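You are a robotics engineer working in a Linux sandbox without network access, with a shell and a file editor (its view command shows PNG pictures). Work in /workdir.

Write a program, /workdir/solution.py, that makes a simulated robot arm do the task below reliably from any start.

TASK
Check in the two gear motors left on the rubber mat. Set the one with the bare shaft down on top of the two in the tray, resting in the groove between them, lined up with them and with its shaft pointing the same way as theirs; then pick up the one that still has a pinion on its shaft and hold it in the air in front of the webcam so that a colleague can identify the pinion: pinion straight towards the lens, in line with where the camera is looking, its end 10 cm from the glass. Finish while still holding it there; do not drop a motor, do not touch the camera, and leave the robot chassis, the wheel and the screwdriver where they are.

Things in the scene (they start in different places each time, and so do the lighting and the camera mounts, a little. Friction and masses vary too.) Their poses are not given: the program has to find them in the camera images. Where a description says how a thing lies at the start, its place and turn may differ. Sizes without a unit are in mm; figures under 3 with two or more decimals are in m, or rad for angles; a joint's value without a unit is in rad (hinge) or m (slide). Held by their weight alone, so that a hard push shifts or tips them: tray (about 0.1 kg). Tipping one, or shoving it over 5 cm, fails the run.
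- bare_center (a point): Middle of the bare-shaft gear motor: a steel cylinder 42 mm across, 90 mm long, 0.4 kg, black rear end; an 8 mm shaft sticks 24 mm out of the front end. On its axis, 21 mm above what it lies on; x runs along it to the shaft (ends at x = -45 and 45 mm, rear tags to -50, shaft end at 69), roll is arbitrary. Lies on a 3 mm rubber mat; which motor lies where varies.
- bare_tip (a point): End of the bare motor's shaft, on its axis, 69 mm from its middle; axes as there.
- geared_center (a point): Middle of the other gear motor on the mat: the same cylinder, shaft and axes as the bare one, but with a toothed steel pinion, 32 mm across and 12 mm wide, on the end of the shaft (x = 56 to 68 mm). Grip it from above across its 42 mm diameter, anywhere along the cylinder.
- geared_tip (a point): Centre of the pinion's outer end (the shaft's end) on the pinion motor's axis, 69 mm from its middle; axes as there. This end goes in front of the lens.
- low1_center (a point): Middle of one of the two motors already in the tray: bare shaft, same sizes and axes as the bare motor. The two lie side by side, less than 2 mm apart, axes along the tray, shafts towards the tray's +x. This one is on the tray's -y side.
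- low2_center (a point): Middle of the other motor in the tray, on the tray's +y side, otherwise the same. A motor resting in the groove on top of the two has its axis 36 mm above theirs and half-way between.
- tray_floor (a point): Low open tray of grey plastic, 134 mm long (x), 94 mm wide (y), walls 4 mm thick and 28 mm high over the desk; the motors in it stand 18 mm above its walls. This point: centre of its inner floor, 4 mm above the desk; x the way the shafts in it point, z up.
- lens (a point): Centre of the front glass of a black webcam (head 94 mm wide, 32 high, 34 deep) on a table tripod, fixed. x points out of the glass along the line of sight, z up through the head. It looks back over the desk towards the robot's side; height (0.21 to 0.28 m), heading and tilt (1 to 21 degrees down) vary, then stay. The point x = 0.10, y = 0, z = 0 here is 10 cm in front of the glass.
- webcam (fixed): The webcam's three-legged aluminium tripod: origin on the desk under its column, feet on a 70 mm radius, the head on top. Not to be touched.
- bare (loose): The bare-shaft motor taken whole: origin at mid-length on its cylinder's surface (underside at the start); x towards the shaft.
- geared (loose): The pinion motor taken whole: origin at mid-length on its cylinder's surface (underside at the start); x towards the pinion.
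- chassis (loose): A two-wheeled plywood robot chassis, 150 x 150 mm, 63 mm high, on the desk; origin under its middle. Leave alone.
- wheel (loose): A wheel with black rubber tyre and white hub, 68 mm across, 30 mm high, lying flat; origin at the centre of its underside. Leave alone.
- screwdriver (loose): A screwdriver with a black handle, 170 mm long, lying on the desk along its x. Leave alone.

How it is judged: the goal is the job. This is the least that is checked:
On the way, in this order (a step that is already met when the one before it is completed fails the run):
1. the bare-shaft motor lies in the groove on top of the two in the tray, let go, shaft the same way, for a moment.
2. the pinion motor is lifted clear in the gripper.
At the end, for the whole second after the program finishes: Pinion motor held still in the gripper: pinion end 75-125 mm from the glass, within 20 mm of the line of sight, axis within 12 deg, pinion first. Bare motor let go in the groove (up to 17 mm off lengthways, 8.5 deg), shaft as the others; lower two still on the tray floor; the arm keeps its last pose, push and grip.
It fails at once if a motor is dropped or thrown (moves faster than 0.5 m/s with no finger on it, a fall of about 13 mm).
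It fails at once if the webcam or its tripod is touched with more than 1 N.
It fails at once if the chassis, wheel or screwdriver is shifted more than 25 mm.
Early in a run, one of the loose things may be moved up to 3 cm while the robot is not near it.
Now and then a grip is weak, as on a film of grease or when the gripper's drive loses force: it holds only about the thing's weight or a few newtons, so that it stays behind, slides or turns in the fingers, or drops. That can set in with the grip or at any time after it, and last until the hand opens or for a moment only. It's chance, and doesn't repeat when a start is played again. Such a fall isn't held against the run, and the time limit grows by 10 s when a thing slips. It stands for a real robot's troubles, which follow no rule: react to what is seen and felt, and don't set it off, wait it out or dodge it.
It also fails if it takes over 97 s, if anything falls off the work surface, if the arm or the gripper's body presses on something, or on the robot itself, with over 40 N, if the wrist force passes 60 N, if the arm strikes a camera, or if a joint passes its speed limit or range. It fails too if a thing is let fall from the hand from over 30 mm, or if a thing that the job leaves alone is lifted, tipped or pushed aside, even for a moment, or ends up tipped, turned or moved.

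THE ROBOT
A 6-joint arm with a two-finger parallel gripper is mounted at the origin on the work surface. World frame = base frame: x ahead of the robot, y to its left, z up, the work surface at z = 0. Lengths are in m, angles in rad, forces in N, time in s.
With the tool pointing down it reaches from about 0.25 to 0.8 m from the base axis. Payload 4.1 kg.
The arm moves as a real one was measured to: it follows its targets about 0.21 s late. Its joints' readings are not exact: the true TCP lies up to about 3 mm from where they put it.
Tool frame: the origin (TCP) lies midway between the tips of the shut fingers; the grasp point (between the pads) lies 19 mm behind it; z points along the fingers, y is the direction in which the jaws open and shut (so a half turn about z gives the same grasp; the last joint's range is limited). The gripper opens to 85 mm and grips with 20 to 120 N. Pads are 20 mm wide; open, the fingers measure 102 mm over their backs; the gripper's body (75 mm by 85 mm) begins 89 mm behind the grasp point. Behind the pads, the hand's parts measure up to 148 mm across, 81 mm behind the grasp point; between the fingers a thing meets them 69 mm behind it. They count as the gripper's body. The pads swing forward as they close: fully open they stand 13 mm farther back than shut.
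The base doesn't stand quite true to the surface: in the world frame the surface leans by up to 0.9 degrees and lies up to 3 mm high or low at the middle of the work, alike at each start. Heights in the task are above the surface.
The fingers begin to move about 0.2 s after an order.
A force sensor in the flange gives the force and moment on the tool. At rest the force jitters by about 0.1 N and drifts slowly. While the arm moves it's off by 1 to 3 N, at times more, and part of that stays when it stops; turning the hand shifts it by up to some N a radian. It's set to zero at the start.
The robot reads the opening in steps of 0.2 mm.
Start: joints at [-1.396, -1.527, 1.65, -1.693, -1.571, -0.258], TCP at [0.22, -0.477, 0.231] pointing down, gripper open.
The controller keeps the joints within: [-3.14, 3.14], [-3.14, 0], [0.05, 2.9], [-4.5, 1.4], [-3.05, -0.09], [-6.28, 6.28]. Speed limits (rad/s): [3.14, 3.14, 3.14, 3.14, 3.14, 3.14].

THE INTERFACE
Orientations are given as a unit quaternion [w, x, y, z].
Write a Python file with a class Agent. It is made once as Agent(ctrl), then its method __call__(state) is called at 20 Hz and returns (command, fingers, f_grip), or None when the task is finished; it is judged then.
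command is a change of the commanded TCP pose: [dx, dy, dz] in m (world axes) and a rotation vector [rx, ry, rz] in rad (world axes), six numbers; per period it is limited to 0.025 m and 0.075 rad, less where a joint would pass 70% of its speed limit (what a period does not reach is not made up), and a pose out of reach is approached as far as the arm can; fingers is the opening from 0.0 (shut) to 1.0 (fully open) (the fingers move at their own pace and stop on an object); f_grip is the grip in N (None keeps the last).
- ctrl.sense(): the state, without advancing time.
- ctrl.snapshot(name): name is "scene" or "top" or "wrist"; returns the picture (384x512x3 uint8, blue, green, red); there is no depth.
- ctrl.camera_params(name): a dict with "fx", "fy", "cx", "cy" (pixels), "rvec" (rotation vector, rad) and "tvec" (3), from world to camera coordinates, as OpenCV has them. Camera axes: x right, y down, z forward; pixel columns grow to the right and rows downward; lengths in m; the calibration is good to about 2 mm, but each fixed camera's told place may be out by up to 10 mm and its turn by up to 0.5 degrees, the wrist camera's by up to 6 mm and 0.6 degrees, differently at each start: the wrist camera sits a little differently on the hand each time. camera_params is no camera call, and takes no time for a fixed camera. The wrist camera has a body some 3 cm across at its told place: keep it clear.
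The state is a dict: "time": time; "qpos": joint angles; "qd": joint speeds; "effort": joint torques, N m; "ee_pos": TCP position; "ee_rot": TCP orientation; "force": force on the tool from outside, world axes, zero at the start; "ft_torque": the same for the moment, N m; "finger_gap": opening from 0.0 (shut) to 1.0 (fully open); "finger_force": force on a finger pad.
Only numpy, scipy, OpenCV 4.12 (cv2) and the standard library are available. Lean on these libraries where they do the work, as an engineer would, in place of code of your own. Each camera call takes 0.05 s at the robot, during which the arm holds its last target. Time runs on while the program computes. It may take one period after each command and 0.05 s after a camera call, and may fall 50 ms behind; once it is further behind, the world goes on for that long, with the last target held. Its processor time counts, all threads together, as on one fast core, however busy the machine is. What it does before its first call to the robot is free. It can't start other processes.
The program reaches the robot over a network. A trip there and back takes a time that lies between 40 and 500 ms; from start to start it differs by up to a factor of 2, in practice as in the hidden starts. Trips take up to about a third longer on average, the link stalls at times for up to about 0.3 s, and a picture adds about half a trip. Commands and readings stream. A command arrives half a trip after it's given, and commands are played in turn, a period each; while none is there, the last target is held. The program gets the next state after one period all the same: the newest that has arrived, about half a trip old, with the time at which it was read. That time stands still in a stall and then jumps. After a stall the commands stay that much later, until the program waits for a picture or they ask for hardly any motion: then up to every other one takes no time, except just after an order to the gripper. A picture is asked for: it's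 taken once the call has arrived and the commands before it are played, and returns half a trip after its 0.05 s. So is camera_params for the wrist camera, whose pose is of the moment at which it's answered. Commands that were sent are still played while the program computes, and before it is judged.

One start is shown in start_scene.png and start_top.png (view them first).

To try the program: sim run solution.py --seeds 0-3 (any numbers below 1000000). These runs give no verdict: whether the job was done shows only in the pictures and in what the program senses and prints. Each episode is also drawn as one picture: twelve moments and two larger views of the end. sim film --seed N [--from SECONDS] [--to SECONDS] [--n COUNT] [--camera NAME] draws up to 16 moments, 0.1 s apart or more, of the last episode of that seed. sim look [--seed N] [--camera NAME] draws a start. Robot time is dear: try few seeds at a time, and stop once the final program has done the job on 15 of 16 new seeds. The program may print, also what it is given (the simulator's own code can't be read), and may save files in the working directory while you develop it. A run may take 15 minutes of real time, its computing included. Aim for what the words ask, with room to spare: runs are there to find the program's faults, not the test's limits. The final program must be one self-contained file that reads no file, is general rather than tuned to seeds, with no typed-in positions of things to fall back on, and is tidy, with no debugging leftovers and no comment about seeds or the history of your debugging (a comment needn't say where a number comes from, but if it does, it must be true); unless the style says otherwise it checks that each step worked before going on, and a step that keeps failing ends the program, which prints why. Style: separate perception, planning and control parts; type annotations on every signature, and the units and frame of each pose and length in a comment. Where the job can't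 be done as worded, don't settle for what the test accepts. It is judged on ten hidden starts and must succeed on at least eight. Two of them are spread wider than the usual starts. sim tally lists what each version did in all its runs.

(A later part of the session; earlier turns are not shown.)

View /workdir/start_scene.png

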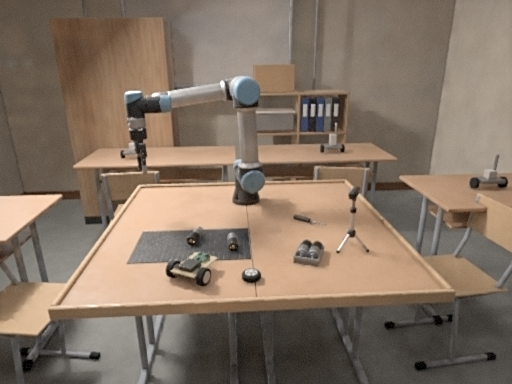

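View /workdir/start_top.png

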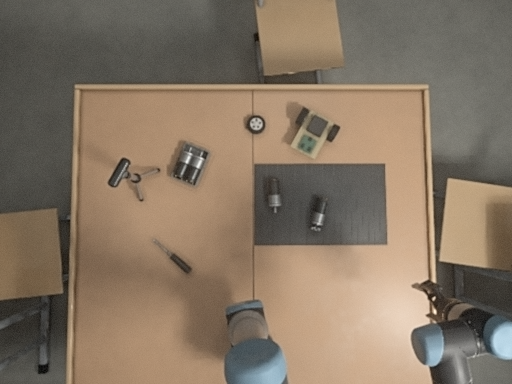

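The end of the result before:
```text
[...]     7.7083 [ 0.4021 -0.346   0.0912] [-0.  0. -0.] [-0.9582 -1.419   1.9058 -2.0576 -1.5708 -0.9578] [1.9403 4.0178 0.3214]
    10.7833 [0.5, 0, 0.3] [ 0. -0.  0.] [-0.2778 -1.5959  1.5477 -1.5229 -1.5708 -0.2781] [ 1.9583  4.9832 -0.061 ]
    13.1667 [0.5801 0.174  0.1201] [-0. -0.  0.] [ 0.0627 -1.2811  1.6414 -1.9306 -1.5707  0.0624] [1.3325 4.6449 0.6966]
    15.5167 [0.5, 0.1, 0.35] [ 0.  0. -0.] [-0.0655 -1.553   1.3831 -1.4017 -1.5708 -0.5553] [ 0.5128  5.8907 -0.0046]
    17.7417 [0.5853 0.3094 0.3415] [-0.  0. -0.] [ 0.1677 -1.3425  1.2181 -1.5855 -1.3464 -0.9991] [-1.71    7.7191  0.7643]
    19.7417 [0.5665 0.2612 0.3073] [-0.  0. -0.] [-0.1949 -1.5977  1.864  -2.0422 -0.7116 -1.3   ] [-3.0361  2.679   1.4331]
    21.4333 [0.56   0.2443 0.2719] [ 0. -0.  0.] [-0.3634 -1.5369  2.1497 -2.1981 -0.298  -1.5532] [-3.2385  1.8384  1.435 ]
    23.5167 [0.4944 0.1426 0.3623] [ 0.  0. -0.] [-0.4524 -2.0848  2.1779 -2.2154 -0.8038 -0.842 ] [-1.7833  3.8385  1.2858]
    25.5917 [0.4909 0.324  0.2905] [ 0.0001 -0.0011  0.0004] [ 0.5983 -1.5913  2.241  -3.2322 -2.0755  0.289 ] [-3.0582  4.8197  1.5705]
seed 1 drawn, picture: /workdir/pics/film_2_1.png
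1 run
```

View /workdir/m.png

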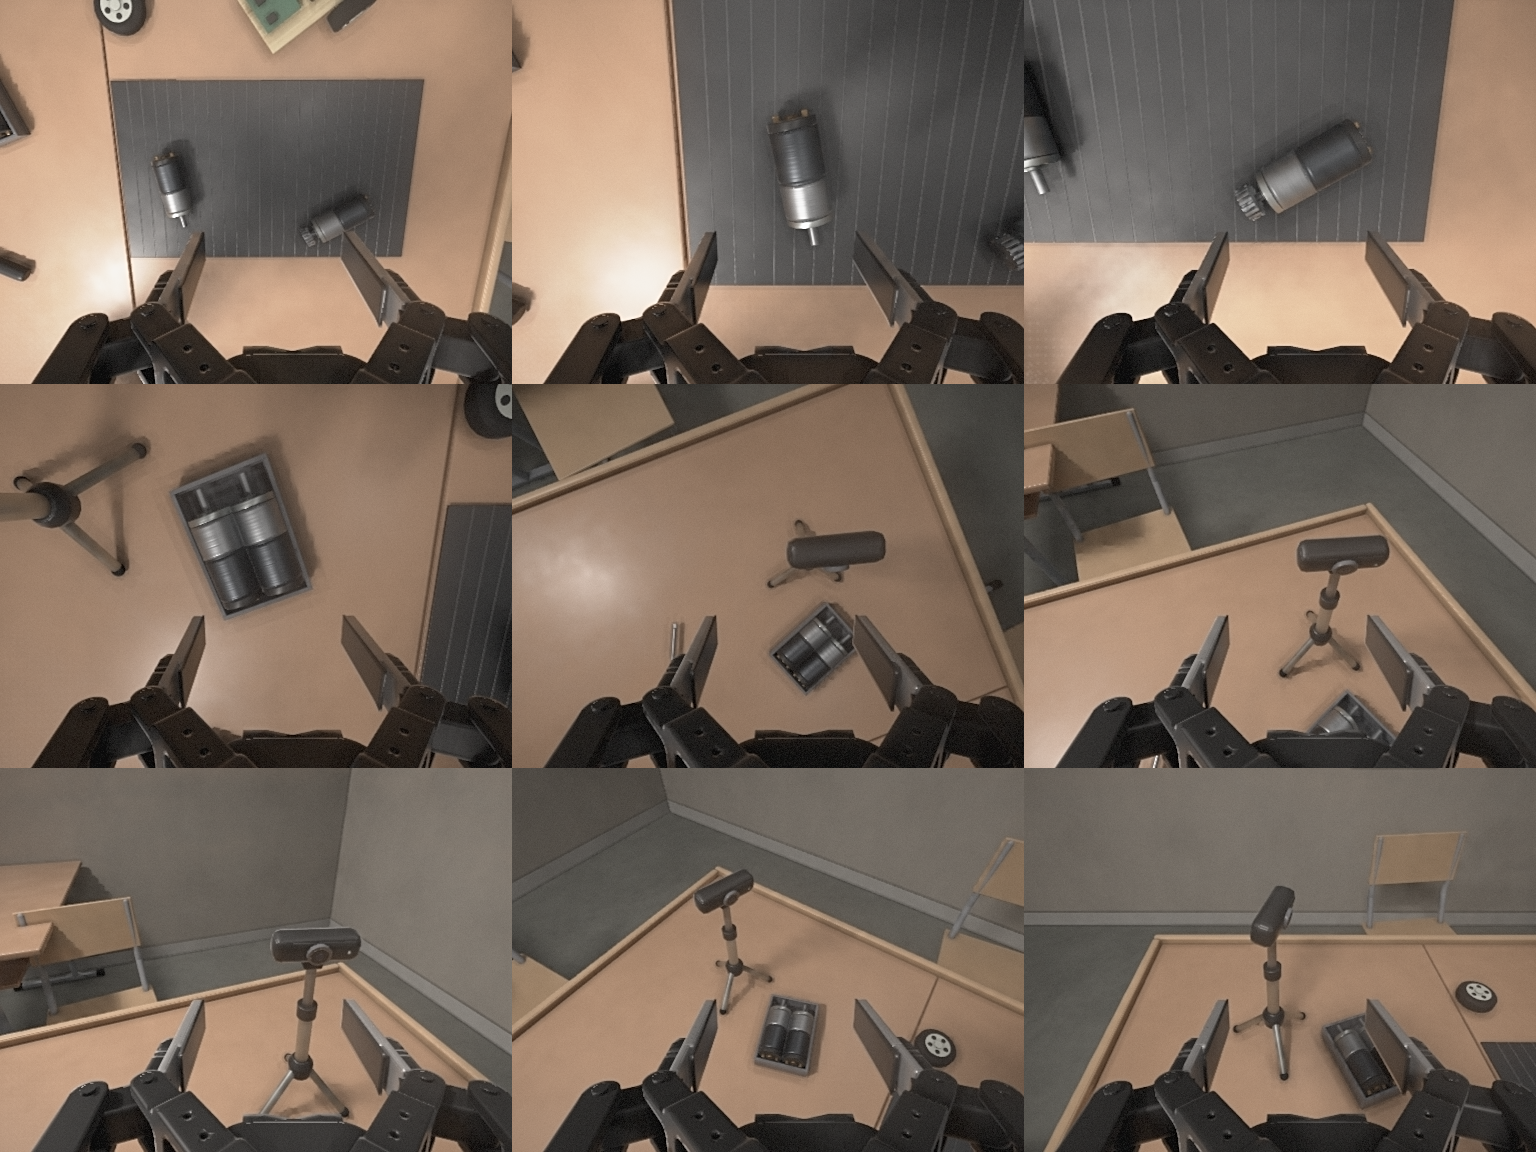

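```bash
cd /workdir; python3 -c "
import cv2,numpy as np,pickle
D,L=pickle.load(open('d/p1.pkl','rb'))
I=[d[1] for d in D[2:]]
def c(i,x,y,r): 
    a=I[i][y-r:y+r,x-r:x+r]; a=(255*(a/255.)**.7).astype('u1'); return cv2.resize(a,(512,512),interpolation=cv2.INTER_CUBIC)
I=[c(1,288,175,80),c(2,278,170,80),c(4,243,152,95),c(6,324,168,60),c(7,320,175,60),c(8,292,182,60),c(9,212,120,50),c(10,250,155,50),c(0,338,215,50)]
cv2.imwrite('m.png',np.vstack([np.hstack(I[:3]),np.hstack(I[3:6]),np.hstack(I[6:])]))"
```

View /workdir/m.png

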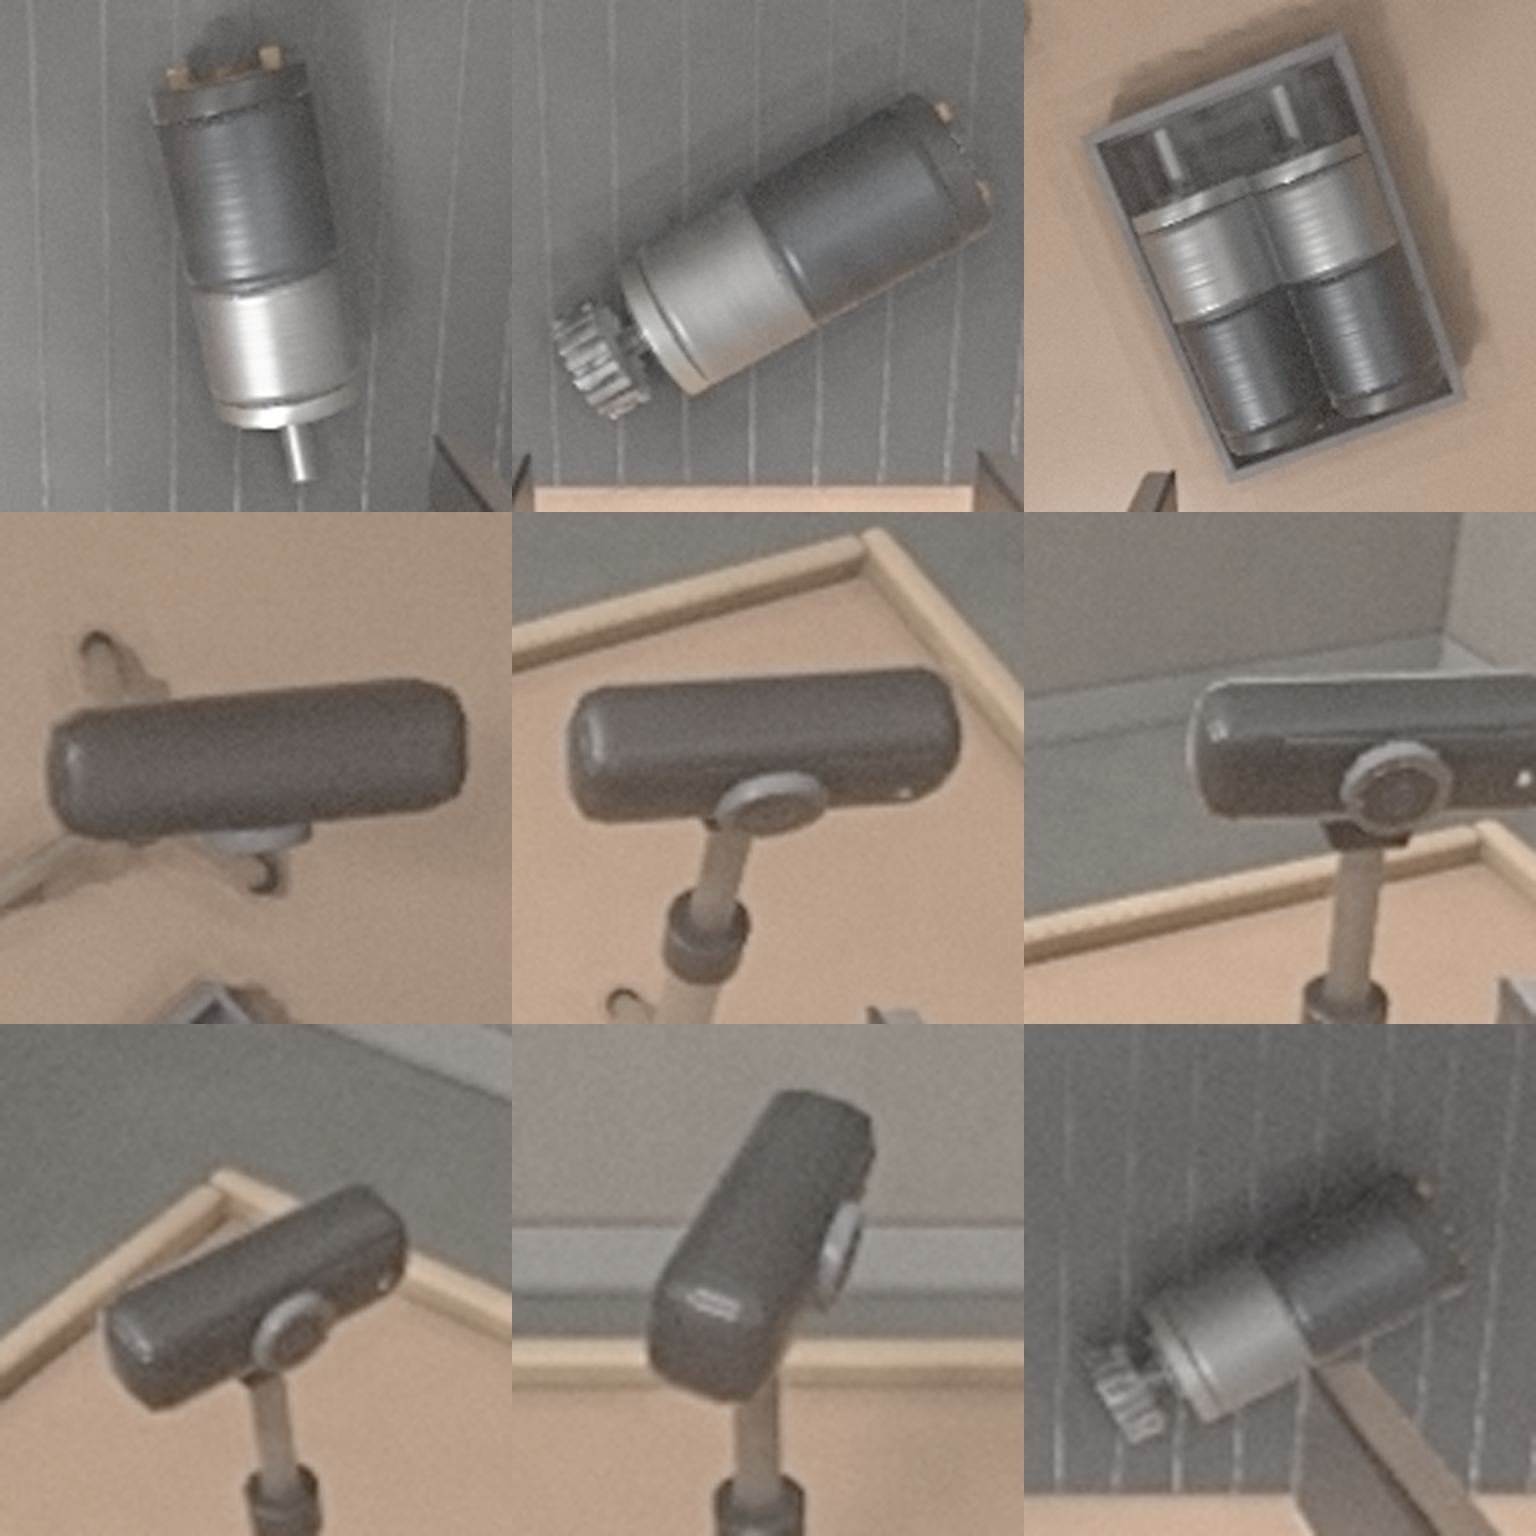

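```bash
cd /workdir; cat > dev/a.py <<'E'
import cv2,numpy as np,pickle
from scipy.spatial.transform import Rotation as Ro
np.set_printoptions(precision=4,suppress=True,linewidth=200)
D,L=pickle.load(open('d/p1.pkl','rb'))
def fk(q):
    d=[.1625,0,0,.1333,.0997,.0996];a=[0,-.425,-.3922,0,0,0];al=[np.pi/2,0,0,np.pi/2,-np.pi/2,0]
    T=np.diag([-1.,-1,1,1])
    for i in range(6):
        c,s=np.cos(q[i]),np.sin(q[i]);ca,sa=np.cos(al[i]),np.sin(al[i])
        T=T@np.array([[c,-s*ca,s*sa,a[i]*c],[s,c*ca,-c*sa,a[i]*s],[0,sa,ca,d[i]],[0,0,0,1]])
    return T
for n,im,p,st in D[2:]:
    R=Ro.from_quat(st['ee_rot'],scalar_first=True).as_matrix();Rc=Ro.from_rotvec(np.ravel(p['rvec'])).as_matrix(); C=-Rc.T@np.ravel(p['tvec'])
    print(R.T@(C-st['ee_pos']),Ro.from_matrix(R.T@Rc.T).as_rotvec(),R.T@(fk(st['qpos'])[:3,3]-st['ee_pos']))
for st,p in L[35:100]: print(round(st['time'],3),p,st['ee_pos']-p,st['force'])
I=[d[1] for d in D[2:]]
cv2.imwrite('m.png',np.vstack([cv2.resize((255*(I[i][210:384,100:420]/255.)**.7).astype('u1'),None,fx=4,fy=4,interpolation=cv2.INTER_CUBIC) for i in (6,2)]))
E
python3 dev/a.py
```

View /workdir/m.png

```bash
cd /workdir; for s in $(seq 10 29); do f=$(sim look --seed $s --camera top | cut -d' ' -f2); cp $f d/top_$s.png; done; for s in 1 2 3 4 5 6; do cp pics/look_$s.png d/top_$s.png; done; python3 -c "
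import cv2,numpy as np
I=[cv2.imread(f'd/top_{i}.png')[60:290,60:450] for i in range(10,30)]
cv2.imwrite('m2.png',np.vstack([np.hstack(I[i:i+4]) for i in range(0,20,4)]))"
```

View /workdir/m2.png

```text
[ 0.0806 -0.0158 -0.1892] [-0.2125 -0.2121  1.5594] [-0.0005  0.0005 -0.2084]
[ 0.0806 -0.0158 -0.1891] [-0.2125 -0.2121  1.5593] [-0.0004  0.0006 -0.2083]
[ 0.0806 -0.0158 -0.1891] [-0.2125 -0.2121  1.5594] [-0.0006  0.0003 -0.2083]
[ 0.0806 -0.0158 -0.1891] [-0.2125 -0.2122  1.5593] [-0.0003  0.0006 -0.2084]
[ 0.0806 -0.0158 -0.1891] [-0.2125 -0.2121  1.5594] [-0.0001  0.0007 -0.2084]
[ 0.0806 -0.0158 -0.1891] [-0.2125 -0.2121  1.5594] [-0.0005  0.0005 -0.2085]
[ 0.0806 -0.0157 -0.1892] [-0.2125 -0.2121  1.5593] [-0.0008  0.0003 -0.2086]
[ 0.0806 -0.0158 -0.1891] [-0.2125 -0.2121  1.5593] [-0.0009  0.     -0.2091]
[ 0.0806 -0.0158 -0.1891] [-0.2125 -0.2122  1.5593] [-0.0008 -0.0001 -0.2094]
[ 0.0806 -0.0158 -0.1892] [-0.2125 -0.2121  1.5593] [-0.0009  0.0003 -0.209 ]
[ 0.0806 -0.0158 -0.1891] [-0.2125 -0.2121  1.5593] [-0.0006  0.0006 -0.2082]
2.433 [ 0.5157 -0.2422  0.2912] [-0.0675 -0.0551 -0.0137] [ 0.5794  1.4894 -0.209 ]
2.483 [ 0.5191 -0.2395  0.2919] [-0.0609 -0.0498 -0.0124] [ 2.4821  3.4621 -0.6263]
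2.542 [ 0.5215 -0.2376  0.2924] [-0.0524 -0.0429 -0.0106] [1.46   4.2616 0.2942]
2.583 [ 0.523  -0.2364  0.2927] [-0.0466 -0.0381 -0.0094] [ 2.2303  4.7428 -0.2204]
2.625 [ 0.5235 -0.236   0.2928] [-0.0402 -0.033  -0.0081] [1.6422 4.4989 1.3666]
2.683 [ 0.5235 -0.236   0.2928] [-0.0315 -0.0259 -0.0063] [1.8498 2.6225 0.8953]
2.742 [ 0.5235 -0.236   0.2928] [-0.0238 -0.0196 -0.0048] [1.3746 2.8733 1.5193]
2.783 [ 0.5235 -0.236   0.2928] [-0.019  -0.0157 -0.0038] [1.7503 4.7465 1.6765]
2.833 [ 0.5235 -0.236   0.2928] [-0.014  -0.0116 -0.0028] [1.8083 4.2205 0.3253]
2.883 [ 0.5235 -0.236   0.2928] [-0.0099 -0.0082 -0.002 ] [0.7973 4.4385 0.3704]
2.933 [ 0.5235 -0.236   0.2928] [-0.0067 -0.0056 -0.0013] [0.8591 4.0879 0.9885]
2.983 [ 0.5235 -0.236   0.2928] [-0.0044 -0.0037 -0.0009] [ 0.9869  4.087  -0.2302]
3.042 [ 0.5235 -0.236   0.2928] [-0.0027 -0.0022 -0.0005] [ 1.6764  3.8453 -0.2671]
3.717 [ 0.5232 -0.2355  0.2921] [ 0.0002 -0.0005  0.0007] [ 1.0746  3.8888 -0.0799]
3.775 [ 0.5225 -0.234   0.2899] [ 0.001  -0.002   0.0029] [1.3151 4.027  0.1012]
3.817 [ 0.5212 -0.2315  0.2862] [ 0.0023 -0.0045  0.0065] [ 1.7944  3.9765 -0.355 ]
3.867 [ 0.5194 -0.228   0.2813] [ 0.0041 -0.008   0.0115] [ 1.2815  4.3581 -0.3461]
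3.925 [ 0.5172 -0.2236  0.275 ] [ 0.0063 -0.0124  0.0179] [1.4553 3.9206 0.0719]
3.975 [ 0.5145 -0.2184  0.2674] [ 0.009  -0.0176  0.0253] [ 1.13    4.2061 -0.1246]
4.008 [ 0.5115 -0.2124  0.2588] [ 0.012  -0.0235  0.0339] [ 1.0371  4.5257 -0.3536]
4.067 [ 0.5081 -0.2058  0.2493] [ 0.0152 -0.0299  0.043 ] [1.8328 4.5827 0.1899]
4.117 [ 0.5044 -0.1985  0.2388] [ 0.0185 -0.0363  0.0522] [2.1297 3.5587 0.7357]
4.175 [ 0.5005 -0.1908  0.2277] [ 0.0216 -0.0423  0.0608] [1.9273 3.4041 0.978 ]
4.217 [ 0.4963 -0.1828  0.2161] [ 0.0248 -0.0485  0.0697] [1.5728 2.7069 0.4798]
4.267 [ 0.4921 -0.1744  0.2041] [ 0.0276 -0.0539  0.0775] [2.3307 3.3629 0.8926]
4.317 [ 0.4878 -0.166   0.192 ] [ 0.0301 -0.0588  0.0845] [2.5589 3.0177 0.5947]
4.367 [ 0.4835 -0.1576  0.1798] [ 0.0323 -0.063   0.0905] [2.5827 2.8157 2.7061]
4.425 [ 0.4793 -0.1492  0.1679] [ 0.0336 -0.0653  0.0938] [1.7542 1.7413 2.0144]
4.467 [ 0.4751 -0.1412  0.1562] [ 0.0354 -0.0685  0.0984] [1.7235 3.8012 0.3263]
4.517 [ 0.4712 -0.1335  0.1451] [ 0.0361 -0.0698  0.1002] [2.6705 4.2113 1.3435]
4.567 [ 0.4675 -0.1262  0.1347] [ 0.0364 -0.0701  0.1005] [3.0766 3.4278 1.0101]
4.617 [ 0.4641 -0.1196  0.1251] [ 0.0361 -0.0693  0.0994] [2.3428 3.534  0.6901]
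4.667 [ 0.4611 -0.1136  0.1165] [ 0.0353 -0.0675  0.0968] [ 2.7795  2.9866 -0.6181]
4.717 [ 0.4584 -0.1084  0.109 ] [ 0.034  -0.0647  0.0927] [2.2451 3.0827 0.663 ]
4.775 [ 0.4562 -0.104   0.1027] [ 0.0314 -0.0597  0.0853] [2.137  3.3789 0.7338]
4.817 [ 0.4544 -0.1005  0.0977] [ 0.0298 -0.0564  0.0806] [ 1.4759  3.8663 -0.329 ]
4.867 [ 0.4531 -0.098   0.0941] [ 0.027  -0.0509  0.0728] [2.029  4.4676 0.0991]
4.917 [ 0.4524 -0.0965  0.0919] [ 0.0238 -0.0447  0.0638] [ 0.9978  4.3046 -0.8529]
4.975 [ 0.4521 -0.096   0.0912] [ 0.0197 -0.0367  0.0523] [0.9846 3.4529 0.9328]
5.025 [ 0.4521 -0.096   0.0912] [ 0.0161 -0.0299  0.0425] [ 1.2561  3.5453 -0.2932]
5.075 [ 0.4521 -0.096   0.0912] [ 0.0129 -0.0237  0.0336] [ 0.5458  4.412  -0.386 ]
5.125 [ 0.4521 -0.096   0.0912] [ 0.0099 -0.0181  0.0257] [2.2387 3.6278 0.4271]
5.167 [ 0.4521 -0.096   0.0912] [ 0.0078 -0.0141  0.02  ] [1.1481 4.0913 0.0435]
5.225 [ 0.4521 -0.096   0.0912] [ 0.0052 -0.0094  0.0133] [ 1.7121  5.3532 -0.2796]
5.267 [ 0.4521 -0.096   0.0912] [ 0.0038 -0.0068  0.0096] [ 1.5788  4.7133 -1.2468]
5.317 [ 0.4521 -0.096   0.0912] [ 0.0025 -0.0045  0.0063] [1.1147 4.296  0.6383]
5.375 [ 0.4521 -0.096   0.0912] [ 0.0014 -0.0026  0.0038] [ 1.2276  3.7351 -0.8051]
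6.058 [ 0.4519 -0.0969  0.0912] [0.0002 0.0009 0.    ] [1.0799 3.5235 0.2018]
6.108 [ 0.4514 -0.0996  0.0912] [ 0.0007  0.0036 -0.    ] [0.9764 3.7746 0.6282]
6.158 [ 0.4505 -0.1041  0.0912] [0.0016 0.0081 0.    ] [1.4849 3.5932 0.3672]
6.208 [ 0.4492 -0.1103  0.0912] [0.0029 0.0143 0.    ] [1.2264 3.719  0.6714]
6.258 [ 0.4477 -0.1181  0.0912] [0.0044 0.0221 0.    ] [0.9053 3.892  0.1762]
6.317 [ 0.4458 -0.1274  0.0912] [ 0.0063  0.0314 -0.    ] [0.9643 3.6021 0.151 ]
6.358 [ 0.4437 -0.1381  0.0912] [0.0084 0.0419 0.    ] [1.2679 4.1434 0.2714]
6.417 [ 0.4413 -0.15    0.0912] [0.0106 0.0532 0.    ] [1.3152 4.5151 0.589 ]
6.467 [ 0.4387 -0.1629  0.0912] [0.0129 0.0647 0.    ] [ 1.8902  4.71   -0.4455]
6.508 [ 0.436  -0.1767  0.0912] [ 0.0153  0.0764 -0.    ] [2.5462 4.3668 0.142 ]
6.558 [ 0.4331 -0.1911  0.0912] [0.0175 0.0872 0.    ] [2.0609 5.9224 0.0193]
6.608 [ 0.4301 -0.2059  0.0912] [0.0195 0.0969 0.    ] [ 1.4347  5.1723 -0.8663]
6.658 [ 0.4271 -0.221   0.0912] [0.0213 0.1055 0.    ] [ 0.933   4.457  -0.2665]
6.708 [ 0.4241 -0.2361  0.0912] [0.0228 0.1126 0.    ] [0.0071 3.3349 1.5511]
6.75 [ 0.4211 -0.2509  0.0912] [0.0244 0.1198 0.    ] [2.2111 4.8832 0.3797]
6.808 [ 0.4182 -0.2653  0.0912] [0.025  0.1221 0.    ] [ 1.6274  5.9645 -1.4709]
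6.858 [ 0.4155 -0.2791  0.0912] [0.0256 0.1242 0.    ] [ 2.5432  6.2138 -0.267 ]
6.908 [ 0.4129 -0.292   0.0912] [0.0258 0.1246 0.    ] [ 0.4372  4.5647 -0.8351]
```

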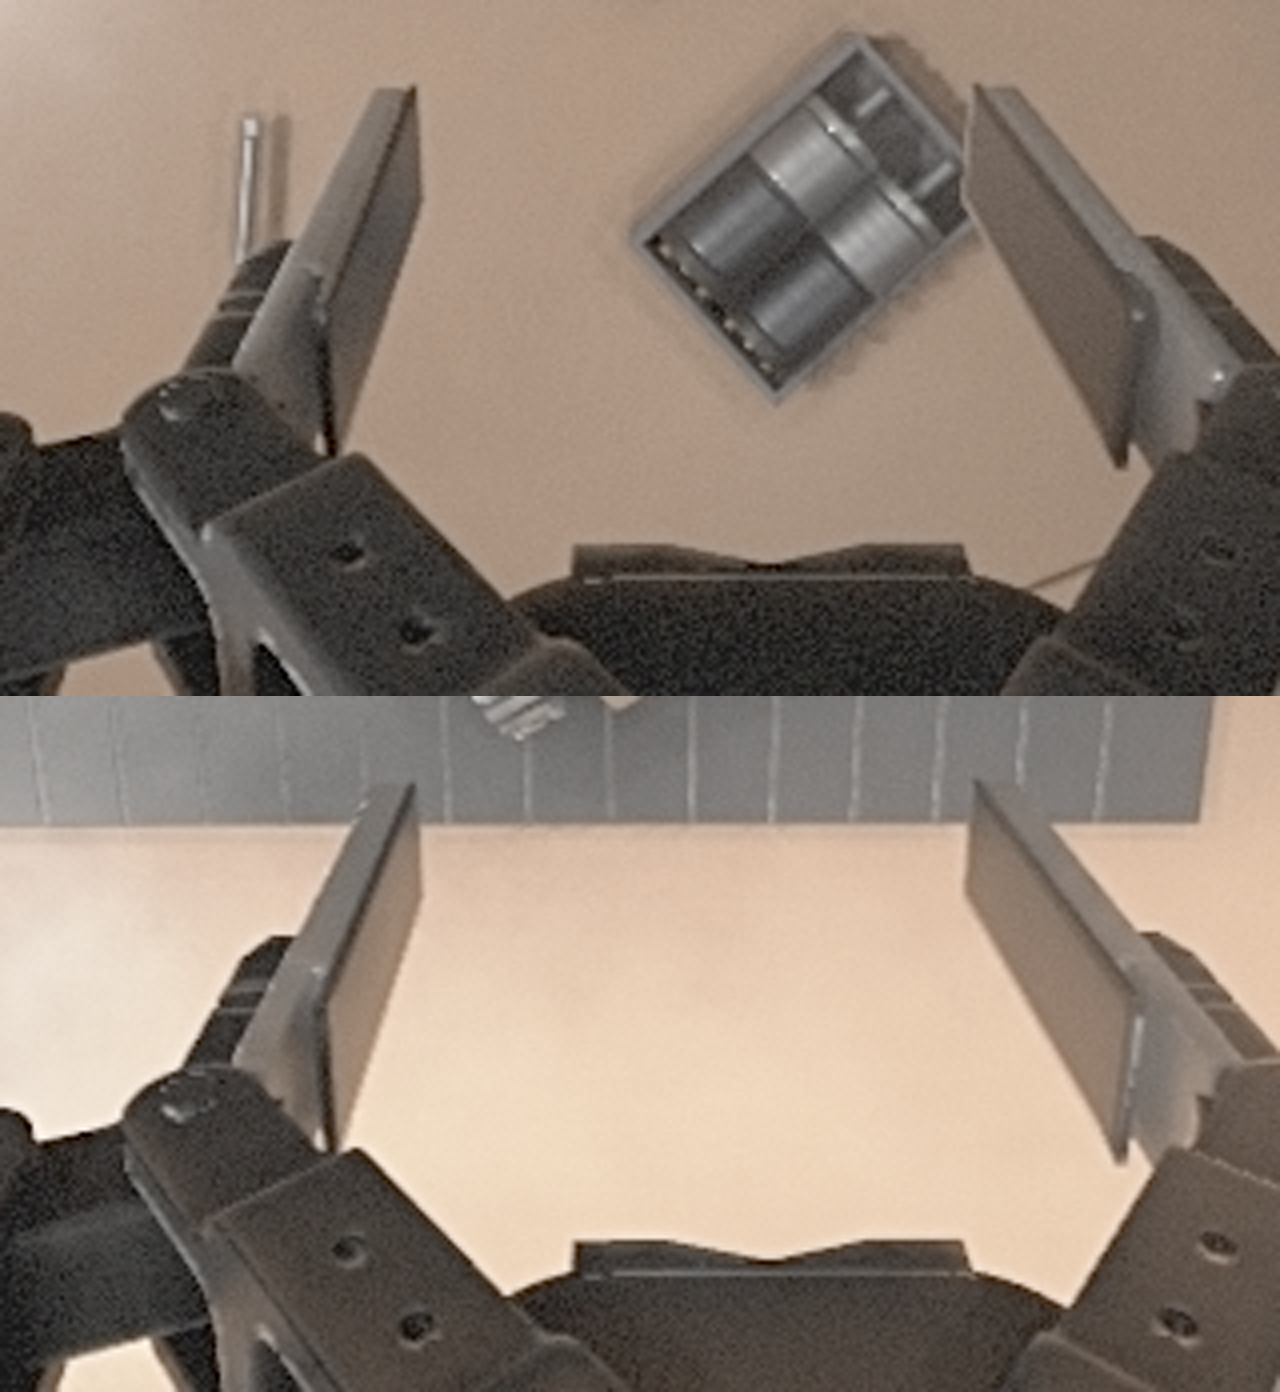

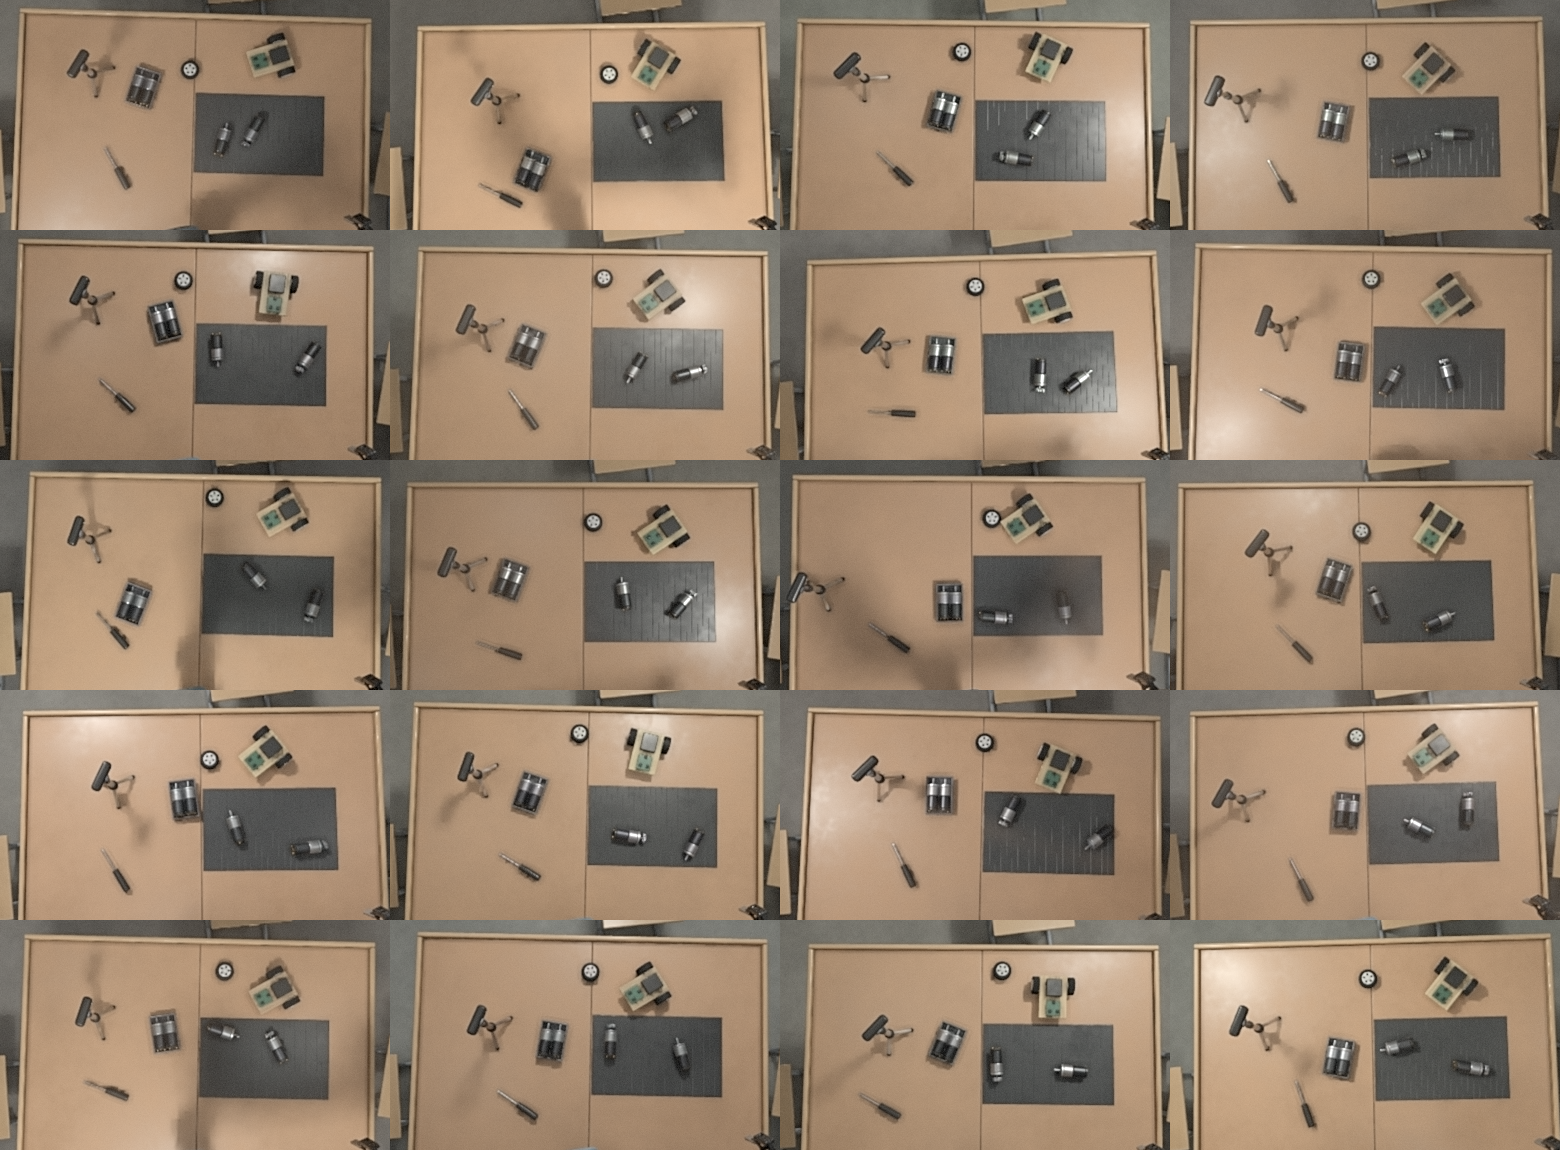

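```bash
cd /workdir; cat > dev/core.py <<'E'
from __future__ import annotations

from dataclasses import dataclass
from typing import Any, Callable, Generator, Iterator, Optional, Sequence

import cv2
import numpy as np
from scipy.optimize import least_squares
from scipy.spatial.transform import Rotation

cv2.setNumThreads(1)

Array = np.ndarray
Pose = np.ndarray  # 4x4 rigid transform, translation in m; world frame unless said otherwise

MOTOR_RADIUS = 0.021
MOTOR_HALF = 0.045
MOTOR_SEAM = 0.008
MOTOR_TIP = 0.069
HEAD_HALF = np.array([0.017, 0.047, 0.016])
HEAD_ROUND = 0.010
HEAD_BACK = 0.021
RING_RADIUS = 0.0135
RING_DEPTH = 0.004


def make_pose(position: Sequence[float] = (0, 0, 0), yaw: float = 0.0, pitch: float = 0.0, roll: float = 0.0) -> Pose:
    pose = np.eye(4)
    pose[:3, :3] = Rotation.from_euler("ZYX", [yaw, pitch, roll]).as_matrix()
    pose[:3, 3] = position
    return pose


def twist_pose(twist: Array) -> Pose:
    pose = np.eye(4)
    pose[:3, :3] = Rotation.from_rotvec(twist[3:]).as_matrix()
    pose[:3, 3] = twist[:3]
    return pose


def pose_twist(pose: Pose) -> Array:
    return np.r_[pose[:3, 3], Rotation.from_matrix(pose[:3, :3]).as_rotvec()]


def inverse(pose: Pose) -> Pose:
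    return np.linalg.inv(pose)


def transform(pose: Pose, points: Array) -> Array:
    return points @ pose[:3, :3].T + pose[:3, 3]


def heading(pose: Pose) -> float:
    return float(np.arctan2(pose[1, 0], pose[0, 0]))


def unit(vectors: Array) -> Array:
    return vectors / (np.linalg.norm(vectors, axis=-1, keepdims=True) + 1e-12)


class View:
    def __init__(self, image: Array, params: dict[str, Any], pose: Pose) -> None:
        self.image = image
        self.focal = np.array([params["fx"], params["fy"]])
        self.centre = np.array([params["cx"], params["cy"]])
        self.pose = pose
        smooth = cv2.GaussianBlur(image.astype(np.float32), (0, 0), 0.7)
        light = np.log(smooth.mean(axis=2) + 15)
        warmth = np.log((smooth[..., 2] + 15) / (smooth[..., 0] + 15))
        self.channels = np.dstack([light, warmth])

    def project(self, points: Array) -> Array:
        local = transform(inverse(self.pose), points)
        return local[..., :2] / np.maximum(local[..., 2:], 1e-3) * self.focal + self.centre

    def sample(self, pixels: Array) -> Array:
        return cv2.remap(self.channels, pixels.astype(np.float32), None, cv2.INTER_LINEAR, borderMode=cv2.BORDER_REPLICATE)


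def camera_pose(params: dict[str, Any]) -> Pose:
    return inverse(twist_pose(np.r_[np.ravel(params["tvec"]), np.ravel(params["rvec"])]))


# Edges: rows of point (3), direction across the edge (3), direction along (3), polarity
def edge_rows(points: Array, along: Array, across: Array, polarity: float) -> Array:
    rows = np.empty((len(points), 10))
    rows[:, :3], rows[:, 3:6], rows[:, 6:9], rows[:, 9] = points, along, across, polarity
    return rows


def line_edge(start: Sequence[float], end: Sequence[float], across: Sequence[float], count: int, polarity: float = 0) -> Array:
    return edge_rows(np.linspace(start, end, count), unit(np.subtract(end, start)), np.array(across), polarity)


def cylinder_sides(eye: Array, radius: float, x0: float, x1: float, count: int, polarity: float = 0) -> Array:
    facing, spread = np.arctan2(eye[2], eye[1]), np.arccos(min(radius / np.hypot(eye[1], eye[2]), 1.0))
    rows = []
    for angle in (facing - spread, facing + spread):
        out = np.array([0, np.cos(angle), np.sin(angle)])
        rows.append(line_edge(radius * out + [x0, 0, 0], radius * out + [x1, 0, 0], out, count, polarity))
    return np.vstack(rows)


def cylinder_arc(eye: Array, radius: float, x: float, count: int, polarity: float = 0, span: tuple[float, float] = (-1.05, 1.05)) -> Array:
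    angles = np.arctan2(eye[2], eye[1]) + np.linspace(*span, count)
    cos, sin, zero = np.cos(angles), np.sin(angles), np.zeros(count)
    return edge_rows(np.c_[zero + x, radius * cos, radius * sin], np.c_[zero, -sin, cos], np.array([1, 0, 0]), polarity)


def motor_edges(eye: Array) -> Array:
    return np.vstack([cylinder_sides(eye, MOTOR_RADIUS, -0.042, 0.042, 18),
                      cylinder_arc(eye, MOTOR_RADIUS, MOTOR_SEAM, 14, 1),
                      cylinder_arc(eye, MOTOR_RADIUS, MOTOR_HALF, 10),
                      cylinder_arc(eye, MOTOR_RADIUS, -MOTOR_HALF, 8)])


def tray_edges(eye: Array) -> Array:
    rows = []
    for side in (-1, 1):
        for inset, polarity in ((0.0, 0), (0.004, 1)):
            x, y = side * (0.067 - inset), side * (0.047 - inset)
            rows.append(line_edge((x, -0.04, 0.024), (x, 0.04, 0.024), (side, 0, 0), 12, polarity))
            if not inset:
                rows.append(line_edge((-0.06, y, 0.024), (0.06, y, 0.024), (0, side, 0), 20, polarity))
    return np.vstack(rows)


def webcam_edges(eye: Array) -> Array:
    centre = np.array([-HEAD_BACK, 0, 0])
    sight = unit(centre - eye)
    u = unit(np.array([0, 1, 0]) - sight[1] * sight)
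    angles = np.linspace(0, 2 * np.pi, 48, endpoint=False) + 0.03
    normals = np.outer(np.cos(angles), u) + np.outer(np.sin(angles), np.cross(sight, u))
    corners = centre + np.sign(normals) * (HEAD_HALF - HEAD_ROUND)
    rays = unit(corners + HEAD_ROUND * normals - eye)
    normals = unit(normals - rays * np.sum(normals * rays, axis=1, keepdims=True))
    outline = centre + np.sign(normals) * (HEAD_HALF - HEAD_ROUND) + HEAD_ROUND * normals
    return outline


Model = Callable[[Array], Array]


@dataclass
class Matches:
    points: Array
    normals: Array
    pixels: Array
    offsets: Array
    strength: Array


def match_edges(model: Model, pose: Pose, view: View, reach: float) -> Matches:
    edges = model(transform(inverse(pose), view.pose[:3, 3]))
    points = edges[:, :3]
    pixels, ahead, beside = (view.project(transform(pose, points + 1e-4 * step)) for step in (0, edges[:, 3:6], edges[:, 6:9]))
    along = unit(ahead - pixels)
    normals = along[:, ::-1] * [1, -1]
    normals *= np.where(np.sum(normals * (beside - pixels), axis=1, keepdims=True) < 0, -1, 1)
    steps = np.arange(-reach - 1, reach + 1.01, 0.5)
    probes = pixels[:, None] + steps[:, None] * normals[:, None]
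    profiles = np.mean([view.sample(probes + shift * along[:, None]) for shift in (-1.5, 0, 1.5)], axis=0)
    slopes = profiles[:, 2:] - profiles[:, :-2]
    steps = steps[1:-1]
    polarity = edges[:, 9:]
    response = np.where(polarity == 0, np.linalg.norm(slopes, axis=2), np.maximum(polarity * slopes[..., 0], 0))
    inner = response[:, 1:-1]
    peaks = inner * (inner >= response[:, 2:]) * (inner >= response[:, :-2])
    best = 1 + np.argmax(np.sqrt(peaks) * np.exp(-0.5 * (steps[1:-1] / reach) ** 2), axis=1)
    rows = np.arange(len(best))
    left, mid, right = (response[rows, best + k] for k in (-1, 0, 1))
    offsets = steps[best] + 0.25 * np.clip((right - left) / np.maximum(2 * mid - left - right, 1e-6), -1, 1)
    inside = np.all((pixels > 2) & (pixels < np.array(view.image.shape[1::-1]) - 3), axis=1)
    return Matches(points, normals, pixels, offsets, np.clip(peaks[rows, best - 1] / 0.06, 0, 1) * inside)


@dataclass
class Fit:
    pose: Pose
    support: float


def fit_model(model: Model, guess: Pose, views: Sequence[View], sigma: Sequence[float], reaches: Sequence[float] = (8, 5, 3, 2, 2)) -> Fit:
    scale = np.array(sigma)
    state = np.zeros(6)
    pose = guess
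    for reach in reaches:
        jacobians, errors = [np.eye(6)], [-state]
        nudged = [guess @ twist_pose((state + 1e-3 * axis) * scale) for axis in np.eye(6)]
        for view in views:
            found = match_edges(model, pose, view, reach)
            shifts = np.array([view.project(transform(p, found.points)) - found.pixels for p in nudged]) / 1e-3
            jacobians.append(np.einsum("knj,nj->nk", shifts, found.normals) * found.strength[:, None])
            errors.append(found.offsets * found.strength)
        jacobian, error = np.vstack(jacobians), np.concatenate(errors)
        state = state + least_squares(lambda step: jacobian @ step - error, np.zeros(6), lambda step: jacobian,
                                      loss="cauchy", f_scale=0.3 * reach, max_nfev=8).x
        pose = guess @ twist_pose(state * scale)
    return Fit(pose, float(np.mean([edge_support(model, pose, view) for view in views])))


def edge_support(model: Model, pose: Pose, view: View) -> float:
    found = match_edges(model, pose, view, 3)
    return float(np.mean(found.strength * (np.abs(found.offsets) < 1.2)))
E
cat > dev/viz.py <<'E'
import cv2,numpy as np
np.set_printoptions(precision=4,suppress=True,linewidth=200)
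def draw(S,model,pose,view,size=512,m=12,pts=True):
    f=S.match_edges(model,pose,view,3); c=(f.pixels.min(0)+f.pixels.max(0))/2; r=np.ptp(f.pixels,axis=0).max()/2+m; k=size/2/r
    M=np.array([[k,0,size/2-k*c[0]],[0,k,size/2-k*c[1]]])
    im=cv2.warpAffine((255*(view.image/255.)**.7).astype('u1'),M,(size,size),flags=cv2.INTER_CUBIC)
    for p,n,o,s in zip(f.pixels,f.normals,f.offsets,f.strength):
        if not pts: break
        q=(p-c)*k+size/2; cv2.circle(im,tuple(np.round(q).astype(int).tolist()),1,(0,255,0) if s>.5 and abs(o)<1.2 else (0,0,255),-1)
        if s>.5: cv2.line(im,tuple(np.round(q).astype(int).tolist()),tuple(np.round(q+n*o*k).astype(int).tolist()),(0,255,255))
    return im
def txt(im,t): cv2.putText(im,t,(3,14),0,.45,(255,255,0),1,cv2.LINE_AA); return im
def grid(I,n,f='m.png'):
    I=I+[I[0]*0]*(-len(I)%n); cv2.imwrite(f,np.vstack([np.hstack(I[i:i+n]) for i in range(0,len(I),n)]))
E
cat > dev/t1.py <<'E'
import sys; sys.path.insert(0,'dev')
import core as S, pickle,time
from core import *; from viz import *
D,L=pickle.load(open('d/p1.pkl','rb'))
V=[View(d[1],d[2],camera_pose(d[2])) for d in D[2:]]
def bp(v,px,z):
    d=v.pose[:3,:3]@np.r_[(np.array(px)-v.centre)/v.focal,1]; return v.pose[:3,3]+d*(z-v.pose[2,3])/d[2]
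I=[]
for i,a,b,mod,z in [(1,(280,118),(297,224),motor_edges,.024),(2,(336,140),(238,193),motor_edges,.024),(0,(165,155),(181,212),motor_edges,.024),(0,(367,205),(317,231),motor_edges,.024),(4,(267,219),(218,90),tray_edges,.028)]:
    a,b=bp(V[i],a,z),bp(V[i],b,z); g=make_pose((a+b)/2,np.arctan2(*(b-a)[1::-1]))
    if mod is tray_edges: g[2,3]=.004
    t=time.time();f=fit_model(mod,g,[V[i]],[.02,.02,.005,0,0,.3]); print(f.pose[:3,3],heading(f.pose),f.support,time.time()-t)
    I.append(draw(S,mod,f.pose,V[i]))
def pads(eye):
    r=[]
    for s in(-1,1):
        y=s*.0425
        r+=[line_edge((-.011,y,-.015),(-.011,y,-.048),(-1,0,0),12),line_edge((.011,y,-.015),(.011,y,-.048),(1,0,0),12),line_edge((-.009,y,-.013),(.009,y,-.013),(0,0,1),8),line_edge((-.009,y,-.0505),(.009,y,-.0505),(0,0,1),8)]
    return np.vstack(r)
st=D[8][3]; T=np.eye(4); T[:3,:3]=Rotation.from_quat(st['ee_rot'],scalar_first=True).as_matrix(); T[:3,3]=st['ee_pos']
f=fit_model(pads,T,[V[6]],[.005,.005,.005,.01,.01,.01]); print(pose_twist(inverse(T)@f.pose),f.support)
grid(I,3); cv2.imwrite('m2.png',draw(S,pads,f.pose,V[6],1400)[350:1050])
E
python3 dev/t1.py
```

View /workdir/m.png

View /workdir/m2.png

```text
[ 0.4806 -0.1092  0.0216] -2.9192332864643626 0.7207154623853664 0.019478321075439453
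[ 0.4333 -0.3605  0.0143] 2.1219388529114043 0.8427344914434441 0.01976180076599121
[ 0.4878 -0.0961  0.0146] -2.9167968212707733 0.8727565525720518 0.020243167877197266
[ 0.4335 -0.3613  0.0186] 2.141789015097148 0.8282368968733971 0.01762223243713379
[ 0.6163  0.2002 -0.009 ] 0.3618786369666811 0.8457571051337502 0.016489505767822266
[ 0.0058 -0.0028 -0.0028  0.0878  0.0032  0.1717] 0.5005617500554459
```

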